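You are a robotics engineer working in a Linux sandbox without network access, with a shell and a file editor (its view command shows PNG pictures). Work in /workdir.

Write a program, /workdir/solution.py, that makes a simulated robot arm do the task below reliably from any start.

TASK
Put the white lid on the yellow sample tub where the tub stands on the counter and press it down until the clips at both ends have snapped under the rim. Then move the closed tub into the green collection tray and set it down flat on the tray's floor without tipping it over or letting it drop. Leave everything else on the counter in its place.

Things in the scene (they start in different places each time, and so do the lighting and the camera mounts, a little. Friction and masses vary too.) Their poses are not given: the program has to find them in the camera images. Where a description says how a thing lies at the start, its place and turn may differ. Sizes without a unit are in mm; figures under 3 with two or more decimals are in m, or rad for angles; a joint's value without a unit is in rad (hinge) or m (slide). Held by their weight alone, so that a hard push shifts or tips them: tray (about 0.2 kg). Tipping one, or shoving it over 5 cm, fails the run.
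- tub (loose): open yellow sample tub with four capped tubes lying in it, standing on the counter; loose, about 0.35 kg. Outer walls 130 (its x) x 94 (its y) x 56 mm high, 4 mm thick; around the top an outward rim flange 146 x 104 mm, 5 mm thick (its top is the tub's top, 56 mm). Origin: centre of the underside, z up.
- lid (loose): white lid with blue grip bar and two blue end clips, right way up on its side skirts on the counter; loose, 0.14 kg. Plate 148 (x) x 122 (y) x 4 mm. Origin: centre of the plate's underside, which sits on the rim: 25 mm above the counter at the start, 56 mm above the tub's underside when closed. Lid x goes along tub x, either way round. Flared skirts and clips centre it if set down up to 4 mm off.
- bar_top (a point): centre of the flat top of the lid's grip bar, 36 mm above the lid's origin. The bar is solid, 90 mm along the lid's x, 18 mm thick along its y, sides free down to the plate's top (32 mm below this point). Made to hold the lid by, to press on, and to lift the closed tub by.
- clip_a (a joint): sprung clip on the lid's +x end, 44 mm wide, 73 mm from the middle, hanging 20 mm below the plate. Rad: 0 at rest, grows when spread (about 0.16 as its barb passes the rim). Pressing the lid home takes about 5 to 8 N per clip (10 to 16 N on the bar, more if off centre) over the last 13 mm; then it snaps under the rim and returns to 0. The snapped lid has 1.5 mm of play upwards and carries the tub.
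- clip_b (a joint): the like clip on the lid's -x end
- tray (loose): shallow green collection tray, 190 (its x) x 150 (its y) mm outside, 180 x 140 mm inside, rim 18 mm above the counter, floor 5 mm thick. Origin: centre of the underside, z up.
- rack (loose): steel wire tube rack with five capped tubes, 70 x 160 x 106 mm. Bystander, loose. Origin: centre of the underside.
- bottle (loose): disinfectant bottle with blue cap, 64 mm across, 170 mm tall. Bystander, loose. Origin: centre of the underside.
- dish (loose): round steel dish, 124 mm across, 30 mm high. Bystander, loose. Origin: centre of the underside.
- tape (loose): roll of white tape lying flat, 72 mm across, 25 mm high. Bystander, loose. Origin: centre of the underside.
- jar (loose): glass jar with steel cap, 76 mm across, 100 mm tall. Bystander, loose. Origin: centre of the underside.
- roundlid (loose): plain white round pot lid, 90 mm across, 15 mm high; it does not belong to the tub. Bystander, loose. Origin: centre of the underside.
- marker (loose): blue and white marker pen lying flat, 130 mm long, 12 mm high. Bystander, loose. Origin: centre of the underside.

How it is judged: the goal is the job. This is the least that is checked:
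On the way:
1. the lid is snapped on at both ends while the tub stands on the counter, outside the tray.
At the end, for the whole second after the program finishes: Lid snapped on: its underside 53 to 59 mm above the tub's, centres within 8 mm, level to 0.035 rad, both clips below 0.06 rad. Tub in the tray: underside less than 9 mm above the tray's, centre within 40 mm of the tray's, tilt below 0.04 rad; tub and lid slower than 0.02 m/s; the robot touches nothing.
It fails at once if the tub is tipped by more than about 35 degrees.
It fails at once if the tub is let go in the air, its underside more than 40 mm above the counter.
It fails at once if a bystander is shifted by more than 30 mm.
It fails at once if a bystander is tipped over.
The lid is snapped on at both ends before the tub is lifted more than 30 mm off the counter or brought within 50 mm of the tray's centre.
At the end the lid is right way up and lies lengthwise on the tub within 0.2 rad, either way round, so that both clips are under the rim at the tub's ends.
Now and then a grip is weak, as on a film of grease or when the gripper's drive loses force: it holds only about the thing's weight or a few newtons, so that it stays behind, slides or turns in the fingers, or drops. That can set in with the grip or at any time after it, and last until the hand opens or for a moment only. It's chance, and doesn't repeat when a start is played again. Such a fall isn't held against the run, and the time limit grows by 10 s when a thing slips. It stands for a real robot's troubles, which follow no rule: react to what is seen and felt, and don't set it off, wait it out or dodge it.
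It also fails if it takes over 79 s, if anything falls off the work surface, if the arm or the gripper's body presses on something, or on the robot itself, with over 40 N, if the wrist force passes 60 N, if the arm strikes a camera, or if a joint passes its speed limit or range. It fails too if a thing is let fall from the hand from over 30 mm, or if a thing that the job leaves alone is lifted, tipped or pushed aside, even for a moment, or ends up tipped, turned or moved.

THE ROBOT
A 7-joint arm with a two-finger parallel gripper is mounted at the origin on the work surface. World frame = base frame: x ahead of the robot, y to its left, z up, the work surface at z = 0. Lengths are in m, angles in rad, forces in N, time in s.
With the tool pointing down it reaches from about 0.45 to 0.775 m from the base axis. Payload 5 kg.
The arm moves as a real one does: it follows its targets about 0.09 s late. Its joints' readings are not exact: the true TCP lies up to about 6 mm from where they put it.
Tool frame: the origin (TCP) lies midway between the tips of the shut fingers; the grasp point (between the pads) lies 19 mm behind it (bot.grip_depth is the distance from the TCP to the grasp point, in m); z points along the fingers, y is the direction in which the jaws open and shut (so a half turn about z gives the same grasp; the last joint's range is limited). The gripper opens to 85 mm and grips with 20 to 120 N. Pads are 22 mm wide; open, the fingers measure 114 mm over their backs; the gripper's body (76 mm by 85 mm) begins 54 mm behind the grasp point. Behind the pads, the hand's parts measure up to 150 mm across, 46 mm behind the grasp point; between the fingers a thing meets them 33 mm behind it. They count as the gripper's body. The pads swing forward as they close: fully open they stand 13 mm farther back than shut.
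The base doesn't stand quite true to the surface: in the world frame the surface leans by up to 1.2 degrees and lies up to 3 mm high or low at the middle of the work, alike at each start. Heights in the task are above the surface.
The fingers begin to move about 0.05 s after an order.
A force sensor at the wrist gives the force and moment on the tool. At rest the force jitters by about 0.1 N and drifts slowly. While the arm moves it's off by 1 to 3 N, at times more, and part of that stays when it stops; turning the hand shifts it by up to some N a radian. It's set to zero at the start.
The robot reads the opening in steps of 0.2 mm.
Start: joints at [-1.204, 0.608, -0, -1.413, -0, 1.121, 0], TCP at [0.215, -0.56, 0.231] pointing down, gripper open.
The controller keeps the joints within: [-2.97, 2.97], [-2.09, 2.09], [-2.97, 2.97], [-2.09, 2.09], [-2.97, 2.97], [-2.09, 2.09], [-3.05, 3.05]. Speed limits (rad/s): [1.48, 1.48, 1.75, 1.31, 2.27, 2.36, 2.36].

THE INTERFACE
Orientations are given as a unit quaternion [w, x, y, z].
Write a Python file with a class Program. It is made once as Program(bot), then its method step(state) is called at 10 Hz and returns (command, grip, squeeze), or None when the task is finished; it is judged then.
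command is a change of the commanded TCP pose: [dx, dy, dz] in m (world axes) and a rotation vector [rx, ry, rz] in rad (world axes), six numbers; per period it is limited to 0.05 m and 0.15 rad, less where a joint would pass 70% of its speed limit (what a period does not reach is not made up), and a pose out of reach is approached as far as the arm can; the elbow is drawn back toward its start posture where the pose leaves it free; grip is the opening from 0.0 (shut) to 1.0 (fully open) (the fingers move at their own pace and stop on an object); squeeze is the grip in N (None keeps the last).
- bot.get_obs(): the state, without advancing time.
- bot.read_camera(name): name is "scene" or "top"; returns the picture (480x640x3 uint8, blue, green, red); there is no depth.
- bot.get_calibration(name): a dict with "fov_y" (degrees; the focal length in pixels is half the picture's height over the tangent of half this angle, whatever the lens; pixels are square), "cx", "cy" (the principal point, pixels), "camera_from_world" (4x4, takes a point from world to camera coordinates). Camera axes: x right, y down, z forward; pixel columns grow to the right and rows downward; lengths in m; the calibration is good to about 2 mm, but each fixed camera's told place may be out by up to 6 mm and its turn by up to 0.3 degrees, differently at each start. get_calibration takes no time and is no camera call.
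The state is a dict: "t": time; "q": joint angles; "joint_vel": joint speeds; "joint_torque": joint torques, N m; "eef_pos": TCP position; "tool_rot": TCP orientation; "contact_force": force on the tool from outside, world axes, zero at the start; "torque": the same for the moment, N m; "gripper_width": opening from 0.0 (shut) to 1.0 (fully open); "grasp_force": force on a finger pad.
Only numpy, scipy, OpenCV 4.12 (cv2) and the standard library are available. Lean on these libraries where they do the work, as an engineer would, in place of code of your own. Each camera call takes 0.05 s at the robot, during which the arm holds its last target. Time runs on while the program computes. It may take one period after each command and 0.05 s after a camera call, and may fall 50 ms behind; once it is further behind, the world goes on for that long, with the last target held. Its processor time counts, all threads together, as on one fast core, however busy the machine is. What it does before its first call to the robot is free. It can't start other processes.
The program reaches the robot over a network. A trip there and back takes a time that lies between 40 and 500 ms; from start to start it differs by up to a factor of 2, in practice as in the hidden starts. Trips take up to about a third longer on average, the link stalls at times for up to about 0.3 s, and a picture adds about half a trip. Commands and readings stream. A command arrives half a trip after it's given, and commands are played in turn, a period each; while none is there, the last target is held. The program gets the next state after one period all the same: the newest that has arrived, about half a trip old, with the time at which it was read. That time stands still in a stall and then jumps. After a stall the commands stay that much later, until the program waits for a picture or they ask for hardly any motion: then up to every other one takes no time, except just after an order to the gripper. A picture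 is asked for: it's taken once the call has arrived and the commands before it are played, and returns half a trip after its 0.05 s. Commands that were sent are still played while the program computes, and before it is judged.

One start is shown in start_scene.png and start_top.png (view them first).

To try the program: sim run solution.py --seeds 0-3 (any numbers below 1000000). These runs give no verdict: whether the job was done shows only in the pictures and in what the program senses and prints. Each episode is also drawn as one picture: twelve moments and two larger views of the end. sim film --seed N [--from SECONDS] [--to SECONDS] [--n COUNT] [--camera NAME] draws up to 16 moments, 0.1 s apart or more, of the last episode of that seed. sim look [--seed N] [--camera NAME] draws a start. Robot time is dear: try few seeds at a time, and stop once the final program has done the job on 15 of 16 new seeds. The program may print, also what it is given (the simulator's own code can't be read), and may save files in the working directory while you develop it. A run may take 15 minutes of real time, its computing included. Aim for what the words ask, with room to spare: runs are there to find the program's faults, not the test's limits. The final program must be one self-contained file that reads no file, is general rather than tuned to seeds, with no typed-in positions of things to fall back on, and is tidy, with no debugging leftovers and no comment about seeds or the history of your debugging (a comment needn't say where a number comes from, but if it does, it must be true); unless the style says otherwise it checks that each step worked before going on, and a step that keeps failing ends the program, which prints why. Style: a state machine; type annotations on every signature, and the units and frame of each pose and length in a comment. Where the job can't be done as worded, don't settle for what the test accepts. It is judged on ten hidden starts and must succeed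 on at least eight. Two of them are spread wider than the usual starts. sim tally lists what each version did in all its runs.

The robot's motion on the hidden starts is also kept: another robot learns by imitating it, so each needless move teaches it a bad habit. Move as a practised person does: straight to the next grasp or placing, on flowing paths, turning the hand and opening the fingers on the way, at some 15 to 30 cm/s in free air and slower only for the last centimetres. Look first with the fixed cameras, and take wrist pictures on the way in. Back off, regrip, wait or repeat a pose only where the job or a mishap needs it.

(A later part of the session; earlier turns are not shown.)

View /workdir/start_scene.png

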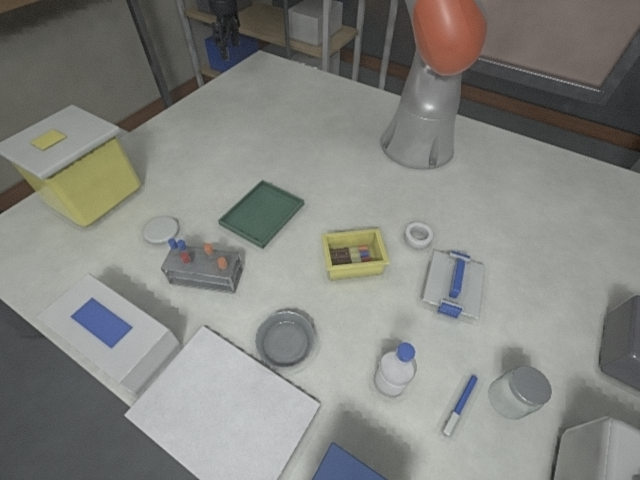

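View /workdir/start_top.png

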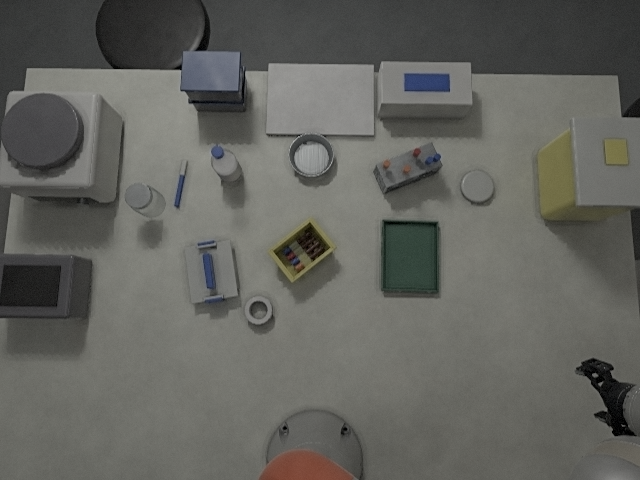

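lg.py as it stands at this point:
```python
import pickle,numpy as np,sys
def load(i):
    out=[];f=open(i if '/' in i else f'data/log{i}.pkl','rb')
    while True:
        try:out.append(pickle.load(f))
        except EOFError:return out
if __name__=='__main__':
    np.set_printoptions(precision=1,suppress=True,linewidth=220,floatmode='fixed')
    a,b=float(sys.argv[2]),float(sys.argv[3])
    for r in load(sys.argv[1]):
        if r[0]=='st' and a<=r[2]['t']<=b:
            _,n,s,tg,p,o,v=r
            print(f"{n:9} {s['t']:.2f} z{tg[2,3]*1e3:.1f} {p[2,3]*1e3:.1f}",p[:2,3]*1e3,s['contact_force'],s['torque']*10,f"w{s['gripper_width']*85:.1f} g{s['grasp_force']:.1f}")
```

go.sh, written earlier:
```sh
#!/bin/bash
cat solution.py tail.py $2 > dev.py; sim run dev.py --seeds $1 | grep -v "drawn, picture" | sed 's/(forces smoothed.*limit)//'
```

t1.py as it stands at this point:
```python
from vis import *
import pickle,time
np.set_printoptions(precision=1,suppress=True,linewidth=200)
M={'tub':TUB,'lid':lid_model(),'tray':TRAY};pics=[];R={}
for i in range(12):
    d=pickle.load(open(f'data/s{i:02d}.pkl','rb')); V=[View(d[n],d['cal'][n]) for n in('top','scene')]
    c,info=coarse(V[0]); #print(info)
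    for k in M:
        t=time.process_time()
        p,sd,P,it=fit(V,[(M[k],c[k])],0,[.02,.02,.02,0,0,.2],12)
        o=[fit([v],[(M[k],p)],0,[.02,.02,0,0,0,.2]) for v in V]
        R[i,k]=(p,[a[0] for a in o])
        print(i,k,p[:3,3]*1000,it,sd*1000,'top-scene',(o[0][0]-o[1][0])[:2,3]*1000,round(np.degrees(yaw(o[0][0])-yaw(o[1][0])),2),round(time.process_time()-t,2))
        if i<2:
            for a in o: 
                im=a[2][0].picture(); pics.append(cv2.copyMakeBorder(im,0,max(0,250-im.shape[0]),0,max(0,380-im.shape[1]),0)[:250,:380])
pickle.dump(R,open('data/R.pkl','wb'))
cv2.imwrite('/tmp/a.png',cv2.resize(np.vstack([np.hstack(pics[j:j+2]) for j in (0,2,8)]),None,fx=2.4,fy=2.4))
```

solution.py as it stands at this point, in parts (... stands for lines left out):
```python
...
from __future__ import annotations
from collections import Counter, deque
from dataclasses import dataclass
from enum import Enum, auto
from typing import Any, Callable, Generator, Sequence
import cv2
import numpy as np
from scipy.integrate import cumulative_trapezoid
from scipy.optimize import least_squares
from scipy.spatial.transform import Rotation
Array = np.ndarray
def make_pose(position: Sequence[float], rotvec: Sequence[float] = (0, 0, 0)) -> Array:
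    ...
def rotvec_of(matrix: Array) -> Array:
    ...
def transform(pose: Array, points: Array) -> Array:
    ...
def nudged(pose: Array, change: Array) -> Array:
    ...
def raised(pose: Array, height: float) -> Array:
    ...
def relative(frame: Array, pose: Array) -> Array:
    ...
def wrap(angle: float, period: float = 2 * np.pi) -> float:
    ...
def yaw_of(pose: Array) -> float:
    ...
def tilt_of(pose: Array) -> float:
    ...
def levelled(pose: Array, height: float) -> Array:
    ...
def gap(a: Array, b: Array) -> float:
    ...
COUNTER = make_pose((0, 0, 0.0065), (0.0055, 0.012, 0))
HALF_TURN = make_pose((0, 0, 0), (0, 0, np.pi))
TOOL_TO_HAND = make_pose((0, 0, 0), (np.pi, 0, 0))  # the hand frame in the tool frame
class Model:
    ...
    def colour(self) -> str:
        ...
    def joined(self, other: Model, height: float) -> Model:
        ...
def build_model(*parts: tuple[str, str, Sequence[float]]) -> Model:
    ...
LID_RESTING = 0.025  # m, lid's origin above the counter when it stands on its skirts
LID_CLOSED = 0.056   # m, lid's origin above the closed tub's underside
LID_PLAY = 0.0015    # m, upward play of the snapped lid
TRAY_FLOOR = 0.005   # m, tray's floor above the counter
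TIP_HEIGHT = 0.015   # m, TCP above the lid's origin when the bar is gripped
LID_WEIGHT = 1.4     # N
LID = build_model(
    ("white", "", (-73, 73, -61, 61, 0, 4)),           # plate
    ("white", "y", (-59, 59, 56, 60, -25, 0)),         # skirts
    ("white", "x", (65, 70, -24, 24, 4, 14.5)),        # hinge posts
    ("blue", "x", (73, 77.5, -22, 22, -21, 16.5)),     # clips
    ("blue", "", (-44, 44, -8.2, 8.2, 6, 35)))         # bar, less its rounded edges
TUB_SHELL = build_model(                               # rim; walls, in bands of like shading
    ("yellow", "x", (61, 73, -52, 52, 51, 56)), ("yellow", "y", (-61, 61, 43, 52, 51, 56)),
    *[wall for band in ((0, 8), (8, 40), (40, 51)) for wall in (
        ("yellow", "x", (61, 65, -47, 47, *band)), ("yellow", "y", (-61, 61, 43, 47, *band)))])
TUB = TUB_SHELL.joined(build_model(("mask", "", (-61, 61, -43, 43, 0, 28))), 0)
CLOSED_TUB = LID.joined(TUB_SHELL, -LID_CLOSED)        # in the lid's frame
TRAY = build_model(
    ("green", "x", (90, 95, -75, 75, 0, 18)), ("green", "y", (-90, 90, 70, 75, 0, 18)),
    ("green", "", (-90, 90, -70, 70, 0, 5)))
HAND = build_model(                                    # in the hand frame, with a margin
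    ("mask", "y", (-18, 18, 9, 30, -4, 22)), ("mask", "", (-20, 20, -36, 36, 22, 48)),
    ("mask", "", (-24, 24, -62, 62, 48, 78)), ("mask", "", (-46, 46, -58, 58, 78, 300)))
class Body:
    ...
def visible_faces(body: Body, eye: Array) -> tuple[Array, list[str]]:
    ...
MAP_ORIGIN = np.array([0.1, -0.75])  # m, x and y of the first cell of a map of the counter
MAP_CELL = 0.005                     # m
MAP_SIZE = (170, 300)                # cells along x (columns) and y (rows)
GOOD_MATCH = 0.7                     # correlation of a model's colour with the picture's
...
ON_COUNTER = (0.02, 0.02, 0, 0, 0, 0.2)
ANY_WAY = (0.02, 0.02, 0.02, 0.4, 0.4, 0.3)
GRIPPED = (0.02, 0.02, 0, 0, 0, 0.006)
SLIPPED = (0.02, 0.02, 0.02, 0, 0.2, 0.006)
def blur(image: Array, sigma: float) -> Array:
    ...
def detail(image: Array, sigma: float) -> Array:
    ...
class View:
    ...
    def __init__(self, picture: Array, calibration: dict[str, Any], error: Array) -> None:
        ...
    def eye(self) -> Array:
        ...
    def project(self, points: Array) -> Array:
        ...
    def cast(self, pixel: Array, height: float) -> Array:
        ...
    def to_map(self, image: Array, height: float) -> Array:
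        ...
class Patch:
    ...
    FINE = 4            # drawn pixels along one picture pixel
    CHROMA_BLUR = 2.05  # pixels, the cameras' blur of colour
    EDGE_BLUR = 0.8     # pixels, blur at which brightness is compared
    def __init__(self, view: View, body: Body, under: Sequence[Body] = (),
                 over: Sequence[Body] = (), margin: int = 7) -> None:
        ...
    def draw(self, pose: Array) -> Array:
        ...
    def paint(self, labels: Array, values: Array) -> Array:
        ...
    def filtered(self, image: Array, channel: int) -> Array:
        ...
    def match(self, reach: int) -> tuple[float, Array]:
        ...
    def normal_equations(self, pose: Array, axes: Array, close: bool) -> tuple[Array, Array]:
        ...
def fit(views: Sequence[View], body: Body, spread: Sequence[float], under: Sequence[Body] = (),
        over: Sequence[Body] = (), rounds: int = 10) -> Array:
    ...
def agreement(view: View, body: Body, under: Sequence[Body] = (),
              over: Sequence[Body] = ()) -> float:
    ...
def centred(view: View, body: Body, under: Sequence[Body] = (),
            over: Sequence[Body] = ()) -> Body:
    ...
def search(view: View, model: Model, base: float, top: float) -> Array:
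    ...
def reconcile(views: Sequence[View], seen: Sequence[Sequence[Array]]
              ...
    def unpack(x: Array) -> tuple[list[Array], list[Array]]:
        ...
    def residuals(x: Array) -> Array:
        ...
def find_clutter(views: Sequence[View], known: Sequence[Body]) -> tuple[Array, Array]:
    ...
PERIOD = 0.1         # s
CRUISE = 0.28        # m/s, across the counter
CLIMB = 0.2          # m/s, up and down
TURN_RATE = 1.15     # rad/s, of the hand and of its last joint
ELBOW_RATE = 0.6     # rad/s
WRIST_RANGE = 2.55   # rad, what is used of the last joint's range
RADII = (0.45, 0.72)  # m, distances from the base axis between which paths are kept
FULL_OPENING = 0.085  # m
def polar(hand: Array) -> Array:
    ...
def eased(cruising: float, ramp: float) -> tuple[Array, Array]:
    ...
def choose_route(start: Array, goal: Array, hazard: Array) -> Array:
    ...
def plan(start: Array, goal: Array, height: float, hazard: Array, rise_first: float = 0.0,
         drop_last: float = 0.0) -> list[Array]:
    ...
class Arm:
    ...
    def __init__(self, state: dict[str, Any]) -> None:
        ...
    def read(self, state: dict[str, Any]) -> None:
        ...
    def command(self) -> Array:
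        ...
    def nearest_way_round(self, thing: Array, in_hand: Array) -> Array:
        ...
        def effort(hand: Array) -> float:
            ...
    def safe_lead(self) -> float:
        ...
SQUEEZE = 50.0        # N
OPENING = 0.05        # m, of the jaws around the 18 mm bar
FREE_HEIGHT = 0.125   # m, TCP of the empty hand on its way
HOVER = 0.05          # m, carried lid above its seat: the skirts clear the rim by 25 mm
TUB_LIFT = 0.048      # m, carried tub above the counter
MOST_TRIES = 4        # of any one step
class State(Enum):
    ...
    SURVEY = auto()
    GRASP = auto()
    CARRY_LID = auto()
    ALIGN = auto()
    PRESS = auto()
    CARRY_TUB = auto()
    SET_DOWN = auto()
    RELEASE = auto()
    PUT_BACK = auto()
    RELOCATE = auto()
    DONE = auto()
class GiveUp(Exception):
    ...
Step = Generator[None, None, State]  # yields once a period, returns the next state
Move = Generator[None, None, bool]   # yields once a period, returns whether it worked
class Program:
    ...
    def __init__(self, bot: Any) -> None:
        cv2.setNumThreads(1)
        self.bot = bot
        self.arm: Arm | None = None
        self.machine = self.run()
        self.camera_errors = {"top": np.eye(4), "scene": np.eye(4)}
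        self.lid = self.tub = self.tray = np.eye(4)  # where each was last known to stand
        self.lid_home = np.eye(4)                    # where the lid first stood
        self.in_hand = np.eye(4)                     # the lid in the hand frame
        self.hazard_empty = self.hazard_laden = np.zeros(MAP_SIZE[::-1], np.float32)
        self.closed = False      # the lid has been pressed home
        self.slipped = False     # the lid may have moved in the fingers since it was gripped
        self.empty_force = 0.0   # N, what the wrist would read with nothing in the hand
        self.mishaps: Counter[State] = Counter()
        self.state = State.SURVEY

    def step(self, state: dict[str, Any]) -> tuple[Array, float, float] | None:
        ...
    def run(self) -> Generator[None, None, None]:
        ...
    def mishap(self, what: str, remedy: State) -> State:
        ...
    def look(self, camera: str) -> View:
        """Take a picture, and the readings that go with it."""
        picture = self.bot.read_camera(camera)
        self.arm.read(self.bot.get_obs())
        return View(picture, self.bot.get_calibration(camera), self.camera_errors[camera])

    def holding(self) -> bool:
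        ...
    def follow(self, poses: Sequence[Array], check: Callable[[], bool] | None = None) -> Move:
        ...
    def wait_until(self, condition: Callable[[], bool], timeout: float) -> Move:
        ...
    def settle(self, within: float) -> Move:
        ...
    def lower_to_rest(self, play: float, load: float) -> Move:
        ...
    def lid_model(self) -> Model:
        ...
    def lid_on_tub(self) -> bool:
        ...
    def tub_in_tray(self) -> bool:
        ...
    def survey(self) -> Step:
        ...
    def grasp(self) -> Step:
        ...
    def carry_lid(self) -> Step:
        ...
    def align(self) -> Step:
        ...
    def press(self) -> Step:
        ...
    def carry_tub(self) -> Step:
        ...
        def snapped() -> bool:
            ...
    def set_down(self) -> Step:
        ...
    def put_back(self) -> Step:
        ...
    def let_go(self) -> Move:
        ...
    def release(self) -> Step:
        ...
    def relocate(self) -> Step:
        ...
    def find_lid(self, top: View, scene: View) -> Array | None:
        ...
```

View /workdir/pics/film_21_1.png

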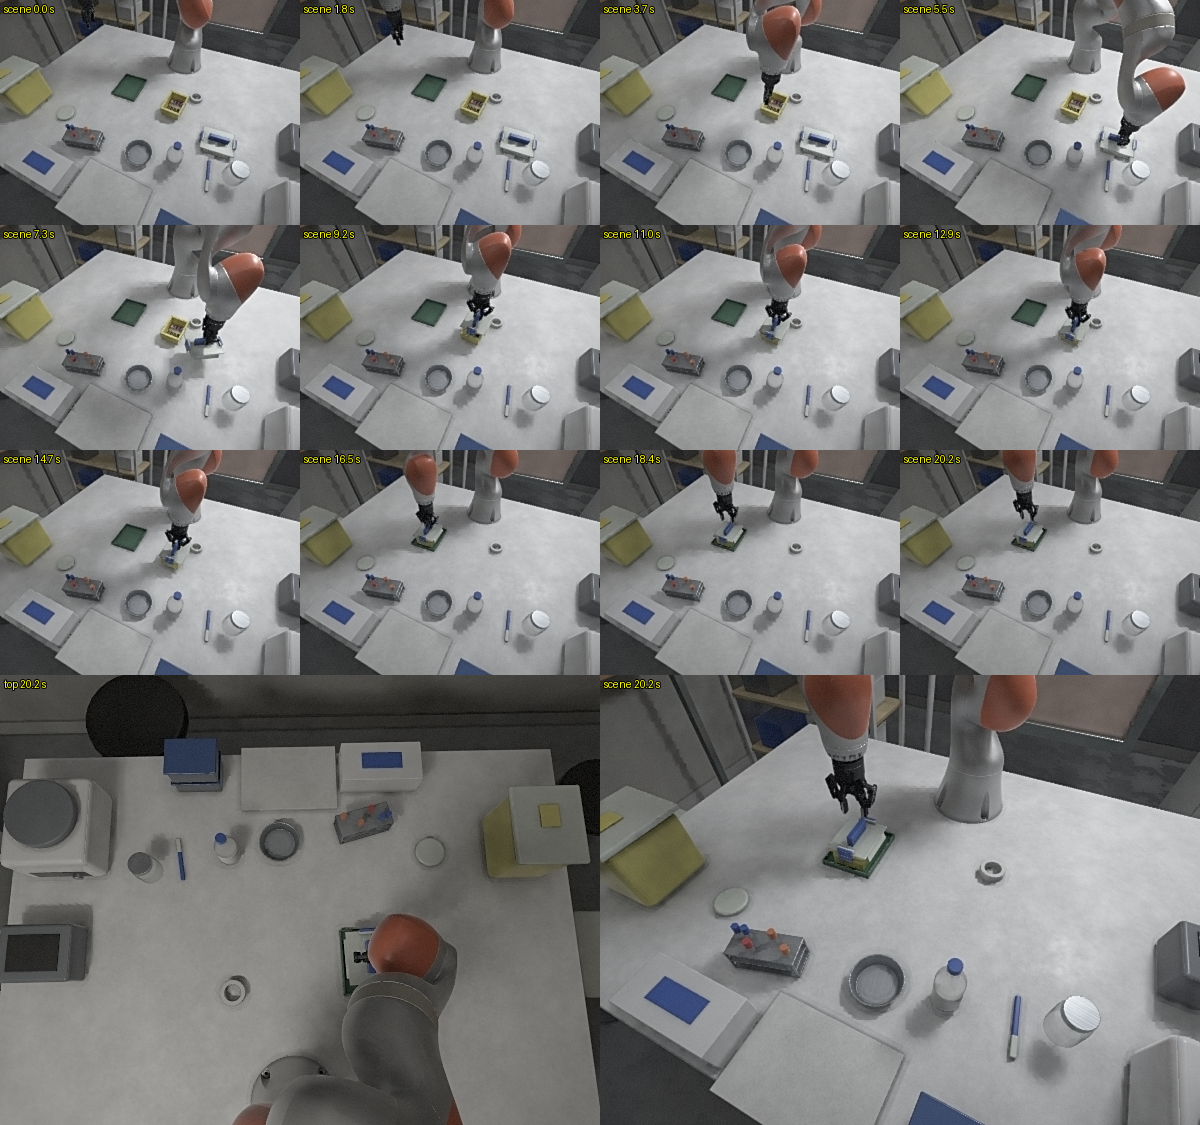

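```bash
cd /workdir; ./go.sh 4-13 | grep -v "printed\|^    log [0-9]*$"
cat > st.py <<'E'
from lg import load
from solution import *
import glob,os
np.set_printoptions(precision=1,suppress=True,linewidth=220,floatmode='fixed')
A=[];b=[];N=[]
for f in sorted(glob.glob('data/log*.pkl'),key=os.path.getmtime):
    L=load(f); R=[r for r in L if r[0]=='st']; names=[r[1] for r in R]
    seq=[n for i,n in enumerate(names) if i==0 or names[i-1]!=n]
    if seq!=['GRASP','CARRY_LID','PRESS','CARRY_TUB','SET_DOWN','RELEASE','DONE']: print(f,seq); continue
    W=lambda r:r[2]['eef_pos']
    g=R[names.index('CARRY_LID')]; s=R[names.index('CARRY_TUB')]; P=[r for r in R if r[1]=='PRESS']; D=[r for r in R if r[1]=='SET_DOWN']+[R[names.index('RELEASE')]]
    f0=D[0][2]['contact_force'][2]; t=D[-1]
    F=np.array([r[2]['contact_force'] for r in P]); F-=F[1]; z=np.array([r[4][2,3] for r in P])-s[4][2,3]
    m=z>.0015; pic=[r for r in L if r[0]=='pic' and r[1]=='ALIGN'][0]
    felt=z[np.argmax(F[:,2]>3.5)]
    print(f[8:13],'seat %5.1f tray %5.1f felt %4.1f clipF %4.1f lat %3.1f'%(s[4][2,3]*1e3-71,t[4][2,3]*1e3-77,felt*1e3,F[m,2].max(),np.hypot(*F[m,:2].T).max()),'inhand',P[0][6]['in_hand'][:3,3]*1e3,'press %.1fs'%(len(P)/10),'end',(relative(R[-1][6]['tray'],R[-1][6]['lid']))[:2,3]*1e3,'r %.2f'%np.hypot(*s[4][:2,3]),'q',np.abs([r[2]['q'] for r in R]).max(0)[[3,6]].round(2).tolist())
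    A+=[np.r_[(W(s)-W(g))[:2],1,0],np.r_[(W(t)-W(g))[:2],0,1]]; b+=[(W(s)-W(g))[2]-.031,(W(t)-W(g))[2]-.037]
A=np.array(A);x=np.linalg.lstsq(A,b,rcond=None)[0]; print('slope x,y mrad; offsets mm',x*1e3,'sd seat,tray',(np.std((A@x-b)[::2])*1e3).round(2),(np.std((A@x-b)[1::2])*1e3).round(2))
E
python3 st.py
```

```text
seed 4: ran (22.52 s, 0.53 s of it while the program computed)
  peaks : {'wrist_N': 25.76, 'joint_speed': 0.39}
    12.5 s, PRESS: the bar slid in the fingers
    Done: the closed tub stands in the tray.
    log 80392 GRASP@0.0 CARRY_LID@4.5 PRESS@6.8 RELEASE@12.5 GRASP@13.6 CARRY_TUB@15.1 SET_DOWN@18.9 RELEASE@19.9 DONE@20.9
seed 5: ran (23.67 s, 0.5 s of it while the program computed)
  peaks : {'wrist_N': 26.92, 'joint_speed': 0.39}
    14.5 s, PRESS: the bar slid in the fingers
    Done: the closed tub stands in the tray.
    log 78442 GRASP@0.0 CARRY_LID@3.9 PRESS@8.0 RELEASE@14.5 GRASP@15.6 CARRY_TUB@17.3 SET_DOWN@19.8 RELEASE@20.9 DONE@22.0
seed 6: ran (18.07 s, 0.53 s of it while the program computed)
  peaks : {'wrist_N': 28.65, 'joint_speed': 0.47}
    Done: the closed tub stands in the tray.
    log 57910 GRASP@0.0 CARRY_LID@4.0 PRESS@7.1 CARRY_TUB@12.2 SET_DOWN@14.4 RELEASE@15.3 DONE@16.4
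seed 7: ran (18.95 s, 0.5 s of it while the program computed)
  peaks : {'wrist_N': 28.54, 'joint_speed': 0.37}
    Done: the closed tub stands in the tray.
    log 75617 GRASP@0.0 CARRY_LID@4.7 PRESS@7.1 CARRY_TUB@11.0 SET_DOWN@15.1 RELEASE@16.1 DONE@17.2
seed 8: ran (19.43 s, 0.47 s of it while the program computed)
  peaks : {'wrist_N': 28.33, 'joint_speed': 0.39}
    Done: the closed tub stands in the tray.
    log 45908 GRASP@0.0 CARRY_LID@5.6 PRESS@9.5 CARRY_TUB@13.1 SET_DOWN@15.9 RELEASE@16.7 DONE@17.8
seed 9: ran (19.93 s, 0.43 s of it while the program computed)
  peaks : {'wrist_N': 29.61, 'joint_speed': 0.46}
    Done: the closed tub stands in the tray.
    log 89555 GRASP@0.0 CARRY_LID@6.2 PRESS@8.7 CARRY_TUB@13.8 SET_DOWN@16.6 RELEASE@17.2 DONE@18.3
seed 10: ran (19.55 s, 0.52 s of it while the program computed)
  peaks : {'wrist_N': 28.85, 'joint_speed': 0.35}
    Done: the closed tub stands in the tray.
    log 50158 GRASP@0.0 CARRY_LID@4.4 PRESS@7.7 CARRY_TUB@12.4 SET_DOWN@16.3 RELEASE@16.8 DONE@17.9
seed 11: ran (19.23 s, 0.33 s of it while the program computed)
  peaks : {'wrist_N': 27.4, 'joint_speed': 0.41}
    Done: the closed tub stands in the tray.
    log 93055 GRASP@0.0 CARRY_LID@5.4 PRESS@9.2 CARRY_TUB@13.1 SET_DOWN@15.9 RELEASE@16.6 DONE@17.7
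seed 12: ran (16.58 s, 0.46 s of it while the program computed)
  peaks : {'wrist_N': 28.38, 'joint_speed': 0.46}
    Done: the closed tub stands in the tray.
    log 67619 GRASP@0.0 CARRY_LID@3.4 PRESS@6.8 CARRY_TUB@10.6 SET_DOWN@12.9 RELEASE@13.9 DONE@15.0
seed 13: ran (19.87 s, 0.42 s of it while the program computed)
  peaks : {'wrist_N': 29.17, 'joint_speed': 0.46}
    Done: the closed tub stands in the tray.
    log 86218 GRASP@0.0 CARRY_LID@5.0 PRESS@8.2 CARRY_TUB@12.4 SET_DOWN@16.4 RELEASE@17.2 DONE@18.3
10 run
80995 seat  -1.0 tray   0.4 felt  8.9 clipF  4.4 lat 1.1 inhand [ -2.0   0.9 -15.0] press 4.4s end [ 4.2 -1.8] r 0.52 q [1.93, 1.07]
70945 seat  -0.9 tray   1.7 felt 10.2 clipF  5.4 lat 1.1 inhand [ -0.5  -2.9 -15.0] press 4.6s end [-2.0  1.6] r 0.46 q [1.94, 1.91]
93121 seat  -1.3 tray  -1.0 felt  9.4 clipF  4.8 lat 2.5 inhand [ -0.0   4.6 -15.0] press 5.2s end [ 2.2 -1.2] r 0.43 q [2.04, 2.07]
59134 seat  -0.7 tray  -0.3 felt  8.8 clipF  5.0 lat 1.8 inhand [ -2.6  -2.9 -15.0] press 4.1s end [-5.9 -6.3] r 0.58 q [1.87, 1.96]
75617 seat  -0.3 tray   2.2 felt  9.1 clipF  6.7 lat 0.6 inhand [  0.0   2.3 -15.0] press 3.5s end [-1.5 -0.4] r 0.62 q [1.92, 0.6]
57910 seat  -1.9 tray  -1.0 felt  9.6 clipF  5.1 lat 2.7 inhand [  1.3   1.4 -15.0] press 4.7s end [ 3.3 -0.8] r 0.50 q [1.82, 1.77]
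data/log80392.pkl ['GRASP', 'CARRY_LID', 'PRESS', 'RELEASE', 'GRASP', 'CARRY_TUB', 'SET_DOWN', 'RELEASE', 'DONE']
data/log78442.pkl ['GRASP', 'CARRY_LID', 'PRESS', 'RELEASE', 'GRASP', 'CARRY_TUB', 'SET_DOWN', 'RELEASE', 'DONE']
45908 seat   2.8 tray   3.0 felt  9.8 clipF  6.9 lat 2.1 inhand [-11.8   4.9 -15.0] press 3.2s end [-9.0  3.0] r 0.61 q [1.92, 1.42]
89555 seat  -1.0 tray   1.0 felt  9.0 clipF  6.9 lat 2.5 inhand [ -1.5   1.8 -15.0] press 4.7s end [-4.5 -4.1] r 0.46 q [1.95, 1.41]
50158 seat  -1.8 tray   1.0 felt  9.8 clipF  5.5 lat 3.0 inhand [  2.1   4.7 -15.0] press 4.3s end [-1.0  2.6] r 0.59 q [1.75, 1.18]
93055 seat   0.1 tray   1.1 felt  8.9 clipF  4.0 lat 1.2 inhand [  0.0  -1.3 -15.0] press 3.7s end [-4.0  1.2] r 0.52 q [1.91, 2.27]
67619 seat   0.2 tray  -1.2 felt  8.9 clipF  5.0 lat 1.6 inhand [  6.9   4.2 -15.0] press 3.5s end [-0.7 -1.8] r 0.63 q [1.66, 1.31]
86218 seat  -1.0 tray   0.1 felt  8.7 clipF  5.4 lat 1.7 inhand [ -0.5   3.8 -15.0] press 3.8s end [ 4.0 -4.3] r 0.65 q [1.95, 1.57]
slope x,y mrad; offsets mm [-4.1  3.7  0.1  0.4] sd seat,tray 0.61 0.72
```

```bash
cd /workdir; python3 lg.py 80392 4.4 12.6 | awk 'NR%2==0'; python3 lg.py 78442 3.8 14.6| awk 'NR%2==0'
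cat > t8.py <<'E'
from lg import load
from solution import *
import glob,os
np.set_printoptions(precision=1,suppress=True,linewidth=220,floatmode='fixed')
ims=[]
for f in sorted(glob.glob('data/log*.pkl'),key=os.path.getmtime):
  for r in load(f):
    if r[0]=='pic' and r[1]=='ALIGN':
        _,_,n,im,cal,st,v=r; view=View(im,cal,v['camera_errors'][n]); hand=Arm(st).pose; tub=[Body(TUB,v['tub'])]
        held=centred(view,Body(LID.joined(HAND,TIP_HEIGHT),hand@v['in_hand']),tub); held=Body(held.model,fit([view],held,GRIPPED,tub))
        o=[relative(held.pose,fit([view],held,SLIPPED,tub,rounds=k)) for k in(6,14)]
        print(f,relative(hand,held.pose)[:3,3]*1e3,[(s[:3,3]*1e3,rotvec_of(s)*1e3) for s in o],round(agreement(view,held,tub),2))
        c=np.int32(view.project(held.pose[:3,3]))-[45,45]; Z=4
        im=cv2.resize(im[c[1]:c[1]+90,c[0]:c[0]+90],None,fx=Z,fy=Z,interpolation=cv2.INTER_CUBIC)
        for x,y,z in((73,61,4),(44,8,35)):
            q=np.array([[x,y,z],[x,-y,z],[-x,-y,z],[-x,y,z]])/1e3
            cv2.polylines(im,[np.int32((view.project(transform(held.pose,q))-c+.5)*Z)],True,(0,0,255),1)
        cv2.putText(im,f[8:13],(3,15),0,.5,(0,0,255)); ims.append(im)
while len(ims)%5: ims.append(ims[0]*0)
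cv2.imwrite('/tmp/a.png',np.vstack([np.hstack(ims[j:j+5]) for j in range(0,len(ims),5)]))
E
python3 t8.py | sed 's/array//g'
```

View /tmp/a.png

```text
CARRY_LID 4.54 z40.7 40.1 [578.7 -68.9] [-0.4  0.5  3.8] [-0.5 -1.0 -0.0] w17.1 g49.4
CARRY_LID 4.74 z55.8 40.1 [578.7 -68.9] [-0.2  0.5  4.1] [-0.7 -1.7  0.0] w17.1 g49.4
CARRY_LID 4.94 z89.4 40.4 [578.6 -68.9] [ 0.5  0.5 -1.4] [ 0.0 -0.5  0.0] w17.1 g48.7
CARRY_LID 5.14 z115.7 50.5 [578.4 -68.8] [ 0.5  1.2 -2.7] [ 0.2 -0.2  0.1] w17.1 g48.7
CARRY_LID 5.34 z121.0 80.2 [578.3 -69.2] [-0.3  0.3 -1.7] [ 0.3 -0.3 -0.0] w17.1 g48.7
CARRY_LID 5.54 z121.0 110.0 [573.5 -76.3] [ 0.7  1.0 -1.5] [ 0.6 -0.6  0.1] w17.1 g48.8
CARRY_LID 5.74 z121.0 120.5 [ 555.9 -100.4] [ 2.1  0.4 -0.2] [ 0.6 -0.6  0.0] w17.1 g48.7
CARRY_LID 5.94 z121.0 121.0 [ 525.9 -140.0] [ 0.3  0.4 -1.8] [ 0.2 -0.2 -0.0] w17.1 g48.7
CARRY_LID 6.14 z121.0 121.0 [ 495.3 -186.5] [ 0.4  1.0 -2.7] [ 0.2 -0.1 -0.1] w17.1 g48.7
CARRY_LID 6.34 z121.0 121.0 [ 472.4 -237.3] [-0.8  0.9 -2.1] [ 0.4 -0.0 -0.0] w17.1 g48.7
CARRY_LID 6.54 z121.0 121.0 [ 457.4 -285.7] [ 1.3  0.3 -1.5] [-0.3 -0.2  0.3] w17.1 g48.7
CARRY_LID 6.74 z121.0 120.9 [ 448.5 -316.4] [-0.1  0.5 -1.3] [-0.4 -0.4 -0.0] w17.1 g48.7
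PRESS     7.42 z113.5 120.9 [ 445.3 -326.8] [ 0.4  0.7 -1.2] [ 0.2 -0.2 -0.1] w17.1 g48.7
PRESS     7.62 z106.1 116.0 [ 446.5 -327.3] [ 0.7  0.9 -1.2] [ 0.1 -0.3  0.1] w17.1 g48.7
PRESS     7.83 z101.4 107.8 [ 449.2 -328.2] [ 1.2  0.4 -1.6] [ 0.1 -0.4 -0.2] w17.1 g48.7
PRESS     8.03 z98.1 102.5 [ 450.3 -328.6] [ 0.5  1.1 -1.2] [ 0.3 -0.6 -0.1] w17.1 g48.7
PRESS     8.22 z94.9 98.9 [ 450.4 -328.7] [ 0.8  1.3 -1.2] [ 0.1 -0.5 -0.1] w17.1 g48.7
PRESS     8.43 z91.7 95.7 [ 450.4 -328.7] [ 0.0  1.0 -1.3] [ 0.2 -0.4  0.2] w17.1 g48.7
PRESS     8.62 z88.5 92.5 [ 450.4 -328.7] [ 0.6  0.5 -1.4] [-0.0 -0.4 -0.2] w17.1 g48.7
PRESS     8.82 z85.3 89.3 [ 450.4 -328.7] [ 0.4  0.4 -1.4] [-0.0 -0.2  0.0] w17.1 g48.7
PRESS     9.03 z82.1 86.1 [ 450.4 -328.7] [ 0.3  1.1 -1.4] [ 0.4 -0.2 -0.1] w17.1 g48.7
PRESS     9.22 z78.9 82.9 [ 450.3 -328.7] [-0.1  0.4  0.5] [-0.5  3.0 -0.1] w17.1 g48.8
PRESS     9.43 z75.7 79.8 [ 450.4 -328.7] [-0.1  1.0  3.3] [-0.0  2.0 -0.4] w17.1 g49.2
PRESS     9.62 z73.8 76.6 [ 450.4 -328.7] [-0.1  0.4  0.5] [-0.2  1.8 -0.4] w17.1 g48.9
PRESS     9.82 z73.2 74.0 [ 450.3 -328.7] [0.1 0.1 0.3] [-0.3  1.4 -0.5] w17.1 g49.0
PRESS     10.03 z72.7 73.5 [ 450.4 -328.7] [-0.4  0.5  0.7] [-0.5  1.7 -0.6] w17.1 g49.0
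PRESS     10.22 z71.9 72.8 [ 450.3 -328.7] [ 0.6  1.0 -1.1] [ 0.2 -0.5 -0.2] w17.1 g48.9
PRESS     10.43 z71.3 72.1 [ 450.4 -328.7] [ 0.9  1.2 -1.3] [ 0.5 -2.0  0.0] w17.1 g48.9
PRESS     10.62 z70.6 71.4 [ 450.4 -328.7] [0.1 1.5 1.5] [0.6 0.1 0.0] w17.8 g11.3
PRESS     10.82 z70.0 70.8 [ 450.4 -328.7] [0.0 1.4 1.0] [ 0.5 -0.1 -0.0] w17.8 g11.0
PRESS     11.03 z69.4 70.2 [ 450.4 -328.7] [0.1 1.7 1.3] [ 0.5 -0.2  0.0] w17.8 g11.0
PRESS     11.22 z68.7 69.6 [ 450.4 -328.7] [0.0 1.5 1.4] [ 0.5 -0.2 -0.1] w17.8 g11.0
PRESS     11.43 z68.1 68.9 [ 450.4 -328.7] [0.1 1.6 1.5] [ 0.4 -0.3  0.1] w17.8 g11.0
PRESS     11.62 z67.5 68.3 [ 450.4 -328.7] [0.3 1.4 1.2] [ 0.2 -0.2  0.0] w17.8 g11.0
PRESS     11.82 z66.8 67.7 [ 450.4 -328.7] [0.4 1.4 1.3] [ 0.1 -0.5 -0.3] w17.8 g11.0
PRESS     12.03 z66.2 67.0 [ 450.4 -328.7] [0.5 1.1 1.0] [-0.2 -0.4 -0.1] w17.8 g11.0
PRESS     12.22 z65.6 66.4 [ 450.4 -328.7] [0.5 1.3 1.0] [-0.4 -0.6 -0.2] w17.8 g11.0
PRESS     12.43 z65.1 66.0 [ 450.5 -328.7] [-1.0  3.9 11.8] [3.4 2.4 0.0] w18.0 g12.7
CARRY_LID 3.97 z45.3 40.1 [ 559.4 -333.5] [-0.3 -0.3  3.2] [ 0.8  0.0 -0.1] w17.1 g49.6
CARRY_LID 4.17 z71.6 40.4 [ 559.3 -333.4] [ 0.1 -0.5 -1.8] [-0.5 -0.4  0.0] w17.1 g49.0
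CARRY_LID 4.37 z105.2 50.5 [ 559.2 -333.4] [ 1.1 -0.4 -2.1] [-0.2 -0.3 -0.1] w17.1 g49.0
CARRY_LID 4.57 z120.3 80.1 [ 559.3 -333.0] [ 0.2 -0.0 -1.2] [-0.2 -0.2  0.1] w17.1 g49.0
CARRY_LID 4.77 z121.0 110.0 [ 559.5 -324.3] [-0.7 -1.2 -0.6] [-1.0 -0.2 -0.2] w17.1 g49.0
CARRY_LID 4.97 z121.0 120.5 [ 558.8 -294.5] [-0.4 -0.3 -1.5] [-0.7 -0.6 -0.1] w17.1 g49.0
CARRY_LID 5.17 z121.0 121.0 [ 554.7 -245.1] [ 1.3 -0.6 -0.8] [-0.5 -0.6 -0.1] w17.1 g49.0
CARRY_LID 5.37 z121.0 121.0 [ 545.9 -189.9] [ 0.1  0.1 -1.8] [-0.1 -0.4  0.0] w17.1 g49.0
CARRY_LID 5.57 z121.0 121.0 [ 533.4 -135.4] [ 0.9 -0.9 -1.8] [-0.5 -0.1  0.1] w17.1 g49.0
CARRY_LID 5.76 z121.0 121.0 [518.8 -83.7] [-0.0  0.1 -1.4] [-0.4 -0.3 -0.1] w17.1 g49.0
CARRY_LID 5.96 z121.0 121.0 [502.2 -30.2] [-0.2 -0.4 -0.4] [-0.3 -0.4  0.0] w17.3 g40.9
CARRY_LID 6.17 z121.0 121.0 [485.2  25.5] [ 0.2 -0.2 -1.0] [-0.1  0.1  0.0] w17.3 g39.3
CARRY_LID 6.36 z121.0 121.0 [472.0  77.4] [ 0.7 -0.4 -1.8] [-0.3 -0.4 -0.1] w17.3 g39.3
CARRY_LID 6.57 z121.0 121.0 [461.3 134.7] [ 0.4 -1.0 -1.6] [-0.3  0.2  0.0] w17.3 g39.3
CARRY_LID 6.77 z121.0 121.0 [454.1 190.1] [-1.6 -1.3 -1.8] [-0.4  0.0  0.1] w17.3 g39.3
CARRY_LID 6.96 z121.0 121.0 [448.0 243.4] [ 0.4 -0.5 -2.1] [-0.1 -0.1  0.1] w17.3 g39.3
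CARRY_LID 7.17 z121.0 121.0 [440.3 301.2] [-1.1  0.1 -0.6] [-0.4 -0.2  0.2] w17.3 g39.3
CARRY_LID 7.36 z121.0 121.0 [430.4 354.0] [ 0.4 -0.1 -0.7] [-0.2 -0.4  0.2] w17.3 g39.3
CARRY_LID 7.56 z121.0 121.0 [417.1 404.9] [-0.0 -0.2 -0.7] [-0.3 -0.2  0.1] w17.3 g39.3
CARRY_LID 7.77 z121.0 120.9 [405.2 440.2] [ 0.5  0.8 -1.4] [ 0.4 -0.3  0.0] w17.3 g39.3
PRESS     7.96 z118.5 120.9 [400.2 453.4] [-0.4 -0.0 -1.6] [-0.0 -0.2  0.2] w17.3 g39.3
PRESS     8.59 z109.4 120.6 [400.3 453.3] [ 0.0 -0.0 -0.6] [-0.2 -0.3  0.0] w17.3 g39.3
PRESS     8.78 z103.5 114.0 [401.2 452.8] [ 0.2 -0.6 -1.1] [-0.6  0.3  0.3] w17.3 g39.3
PRESS     8.99 z99.7 106.2 [402.7 451.9] [-0.2 -0.9 -1.2] [-0.4 -0.2  0.2] w17.3 g39.3
PRESS     9.19 z96.5 101.4 [403.0 451.7] [ 0.3 -0.5 -1.0] [-0.3 -0.2 -0.1] w17.3 g39.3
PRESS     9.38 z93.3 98.2 [403.0 451.7] [-0.3 -0.3 -1.0] [-0.5 -0.0  0.2] w17.3 g39.3
PRESS     9.59 z90.1 94.9 [403.0 451.7] [-0.2 -0.8 -0.8] [-0.2 -0.0  0.2] w17.3 g39.3
PRESS     9.79 z86.9 91.7 [403.0 451.7] [ 0.5 -0.6 -1.2] [-0.2 -0.3 -0.0] w17.3 g39.3
PRESS     9.99 z83.7 88.5 [403.0 451.7] [ 0.2 -0.8 -1.3] [-0.4 -0.2  0.1] w17.3 g39.3
PRESS     10.19 z80.5 85.3 [403.0 451.7] [ 0.0 -0.5 -1.2] [-0.5  0.5 -0.1] w17.3 g39.1
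PRESS     10.38 z77.3 82.2 [403.0 451.7] [-0.2 -0.6 -1.0] [-0.6  0.4  0.1] w17.3 g38.7
PRESS     10.59 z74.1 79.0 [403.1 451.7] [ 0.4 -0.5  1.5] [-0.3 -1.1 -0.3] w17.3 g39.0
PRESS     10.79 z73.8 75.8 [403.2 451.7] [ 1.3 -0.5  0.7] [-0.3 -1.9  0.1] w17.3 g38.9
PRESS     10.99 z73.0 73.9 [403.0 451.7] [-1.1 -1.4  3.5] [-2.1  2.1 -0.0] w17.3 g39.4
PRESS     11.19 z72.6 73.5 [403.1 451.7] [-0.7 -1.3  3.9] [-2.4  1.4 -0.1] w17.3 g39.8
PRESS     11.39 z72.0 73.0 [403.1 451.7] [-0.5 -0.9  4.1] [-1.9  1.2  0.0] w17.3 g40.3
PRESS     11.58 z71.4 72.4 [403.1 451.8] [-0.5 -0.6  3.7] [-1.3  1.4 -0.1] w17.3 g39.3
PRESS     11.79 z70.9 71.9 [403.1 451.8] [-1.3 -0.7  4.0] [-1.1  1.7  0.3] w17.3 g39.3
PRESS     11.99 z70.4 71.3 [403.1 451.8] [-1.0 -0.7  4.1] [-1.2  1.7 -0.1] w17.3 g39.3
PRESS     12.19 z69.8 70.8 [403.1 451.8] [-0.7 -0.5  3.9] [-1.1  1.6 -0.1] w17.3 g39.3
PRESS     12.39 z69.3 70.2 [403.1 451.8] [-0.8 -0.9  3.8] [-1.4  1.6  0.2] w17.3 g39.3
PRESS     12.58 z68.8 69.7 [403.1 451.8] [-1.1 -0.8  3.8] [-1.3  1.8 -0.0] w17.3 g39.3
PRESS     12.79 z68.2 69.1 [403.1 451.8] [-1.3 -0.8  3.8] [-1.1  2.0  0.1] w17.3 g39.3
PRESS     12.98 z67.7 68.6 [403.1 451.8] [-1.3 -0.8  4.9] [-1.5  2.2  0.1] w17.3 g39.5
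PRESS     13.19 z67.0 67.9 [403.0 451.7] [-1.4 -0.6  0.1] [-0.7  2.1  0.1] w17.3 g37.7
PRESS     13.39 z66.4 67.3 [403.0 451.7] [-1.3 -1.2  0.1] [-1.0  1.9  0.2] w17.3 g37.7
PRESS     13.59 z65.7 66.7 [403.0 451.7] [-1.4 -0.7  0.3] [-1.1  1.7  0.2] w17.3 g37.7
PRESS     13.79 z65.1 66.0 [403.0 451.7] [-1.3 -1.2 -0.1] [-1.4  1.7  0.1] w17.3 g37.7
PRESS     13.98 z64.5 65.4 [403.0 451.7] [ 0.0 -0.8 -1.0] [-0.3 -0.2  0.2] w17.3 g37.3
PRESS     14.19 z63.9 64.9 [403.1 451.7] [-0.2 -1.3  4.0] [-2.5 -0.0  0.3] w17.3 g38.5
PRESS     14.39 z63.7 64.6 [403.2 451.7] [-2.1 -4.6 17.3] [-9.3  4.2  0.1] w17.3 g47.6
RELEASE   14.59 z63.7 64.5 [403.4 451.8] [-2.0 -6.0 25.8] [-12.9   4.0   0.4] w17.5 g40.7
data/log80995.pkl [ -2.0   0.9 -15.0] [(([ 3.9, -1.9,  2.5]), ([ -0.0, -42.1,   0.1])), (([ 3.9, -1.8,  2.1]), ([  0.0, -45.8,  -0.0]))] 0.97
data/log70945.pkl [ -0.5  -2.9 -15.0] [(([ 0.3, -1.1,  0.2]), ([ -0.0, -13.5,  -0.8])), (([-0.2, -0.8, -0.8]), ([ 0.0, -3.7, -0.0]))] 0.91
data/log93121.pkl [ -0.0   4.6 -15.0] [(([2.8, 0.7, 3.1]), ([-0.0, -4.0,  1.1])), (([7.1, 2.1, 9.0]), ([0.0, 5.2, 1.2]))] 0.97
data/log59134.pkl [ -2.6  -2.9 -15.0] [(([-2.7, -1.0,  1.0]), ([ 0.0, 22.2, -0.6])), (([-3.0, -1.2,  1.2]), ([-0.0, 22.8, -0.3]))] 0.97
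data/log75617.pkl [  0.0   2.3 -15.0] [(([ 4.0, -4.2,  5.5]), ([ -0.0, -23.4,  -0.2])), (([ 5.1, -5.4,  7.6]), ([ -0.0, -20.3,  -0.6]))] 0.98
data/log57910.pkl [  1.3   1.4 -15.0] [(([3.9, 3.0, 4.7]), ([-0.0, -8.5,  0.6])), (([3.1, 2.4, 4.0]), ([ 0.0, -6.1,  0.7]))] 0.91
data/log80392.pkl [  4.6  -2.9 -15.0] [(([-3.4, -2.1,  2.8]), ([0.0, 8.7, 0.6])), (([-6.7, -4.2,  6.2]), ([-0.0, 14.1,  0.9]))] 0.93
data/log78442.pkl [ -2.4   2.3 -15.0] [(([ 4.0, -3.1,  2.6]), ([  0.0, -34.9,   0.4])), (([ 2.9, -2.2,  2.1]), ([  0.0, -24.3,   0.4]))] 0.98
data/log45908.pkl [-11.8   4.9 -15.0] [(([-3.3,  0.2,  3.0]), ([ 0.0, -4.2,  1.6])), (([-8.2,  0.8,  6.7]), ([-0.0, -1.3,  1.0]))] 0.92
data/log89555.pkl [ -1.5   1.8 -15.0] [(([ 0.3, -4.6, -4.7]), ([ -0.0, -14.0,   0.6])), (([ 0.3, -4.6, -4.7]), ([ -0.0, -14.0,   0.6]))] 0.91
data/log50158.pkl [  2.1   4.7 -15.0] [(([ 8.4, -4.4,  8.6]), ([ -0.0, -21.9,   1.5])), (([ 7.7, -4.1,  8.6]), ([  0.0, -12.6,   1.4]))] 0.98
data/log93055.pkl [  0.0  -1.3 -15.0] [(([-0.2, -3.6, -2.5]), ([0.0, 8.8, 0.8])), (([-0.1, -6.8, -4.9]), ([0.0, 6.7, 0.9]))] 0.92
data/log67619.pkl [  6.9   4.2 -15.0] [(([-1.6,  0.3, -4.4]), ([ -0.0, -15.7,   1.8])), (([-1.6,  0.3, -4.4]), ([ -0.0, -15.7,   1.8]))] 0.97
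data/log86218.pkl [ -0.5   3.8 -15.0] [(([ 8.5, -5.9,  7.6]), ([  0.0, -52.9,   1.0])), (([ 8.6, -5.9,  7.7]), ([ -0.0, -53.9,   0.8]))] 0.97
```

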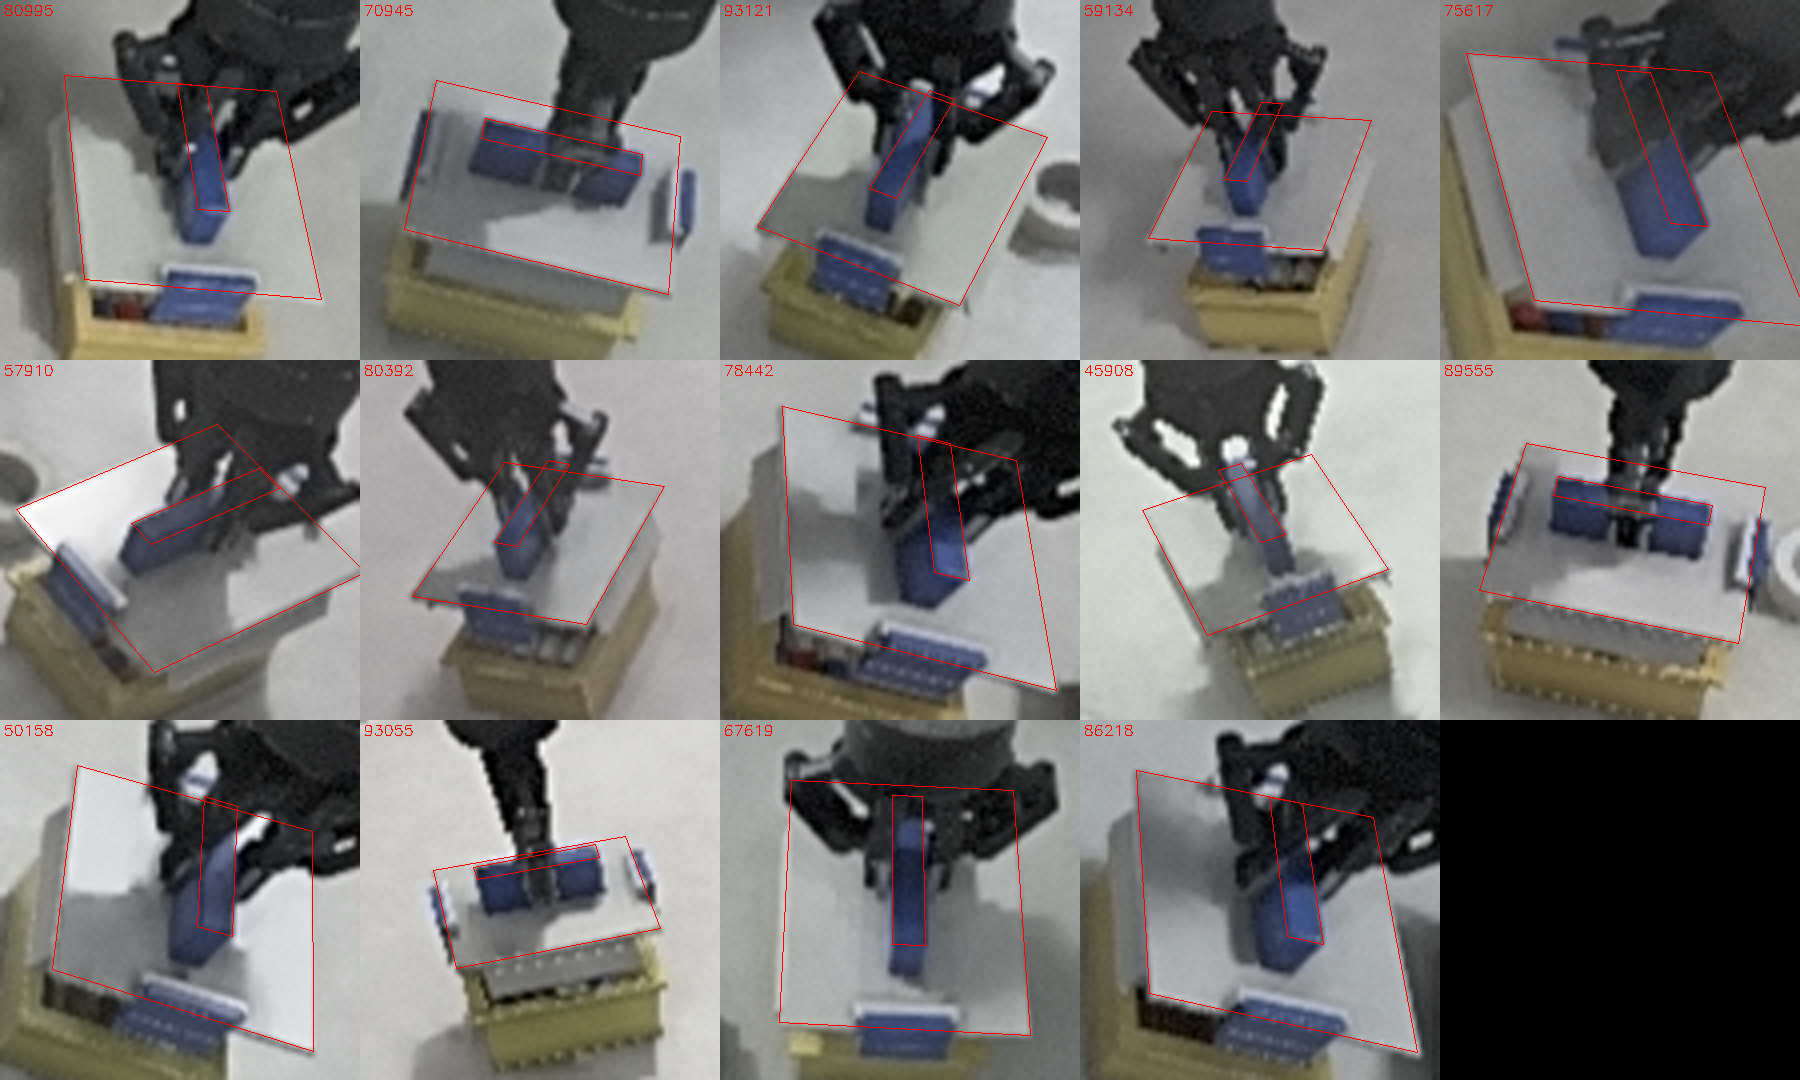

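```bash
cd /workdir; mkdir -p looks; for s in $(seq 100 179); do p=$(sim look --seed $s --camera top | sed 's/picture: //'); mv $p looks/$s.png; done
cat > t9.py <<'E'
from solution import *
import glob,pickle
cal=pickle.load(open('data/s05.pkl','rb'))['cal']['top']; R=[];ims=[]
for f in sorted(glob.glob('looks/*.png')):
    im=cv2.imread(f); v=View(im,cal,np.eye(4)); row=[]
    for m,b,h in((LID,.025,.05),(TUB,0,.056),(TRAY,0,.012)):
        p=fit([v],centred(v,Body(m,search(v,m,b,h))),ON_COUNTER); row.append((*p[:2,3],np.hypot(*p[:2,3]),agreement(v,Body(m,p))))
    R.append(row)
R=np.array(R); np.set_printoptions(precision=3,suppress=True)
print(R.min(0));print(R.max(0)); print(np.sort(R[:,:,2],0)[:6].T); print(np.argsort(R[:,:,3],0)[:3].T+100,np.argsort(R[:,:,2],0)[:3].T+100)
E
OPENBLAS_NUM_THREADS=1 python3 t9.py
```

```text
[[ 0.342 -0.446  0.429  0.885]
 [ 0.313 -0.451  0.43   0.886]
 [ 0.335 -0.429  0.428  0.945]]
[[0.658 0.389 0.686 0.984]
 [0.648 0.419 0.714 0.983]
 [0.686 0.447 0.697 0.992]]
[[0.429 0.443 0.443 0.444 0.454 0.456]
 [0.43  0.454 0.459 0.461 0.462 0.473]
 [0.428 0.438 0.443 0.447 0.45  0.451]]
[[156 176 114]
 [106 151 122]
 [101 108 141]] [[173 150 130]
 [112 156 140]
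 [118 162 175]]
```

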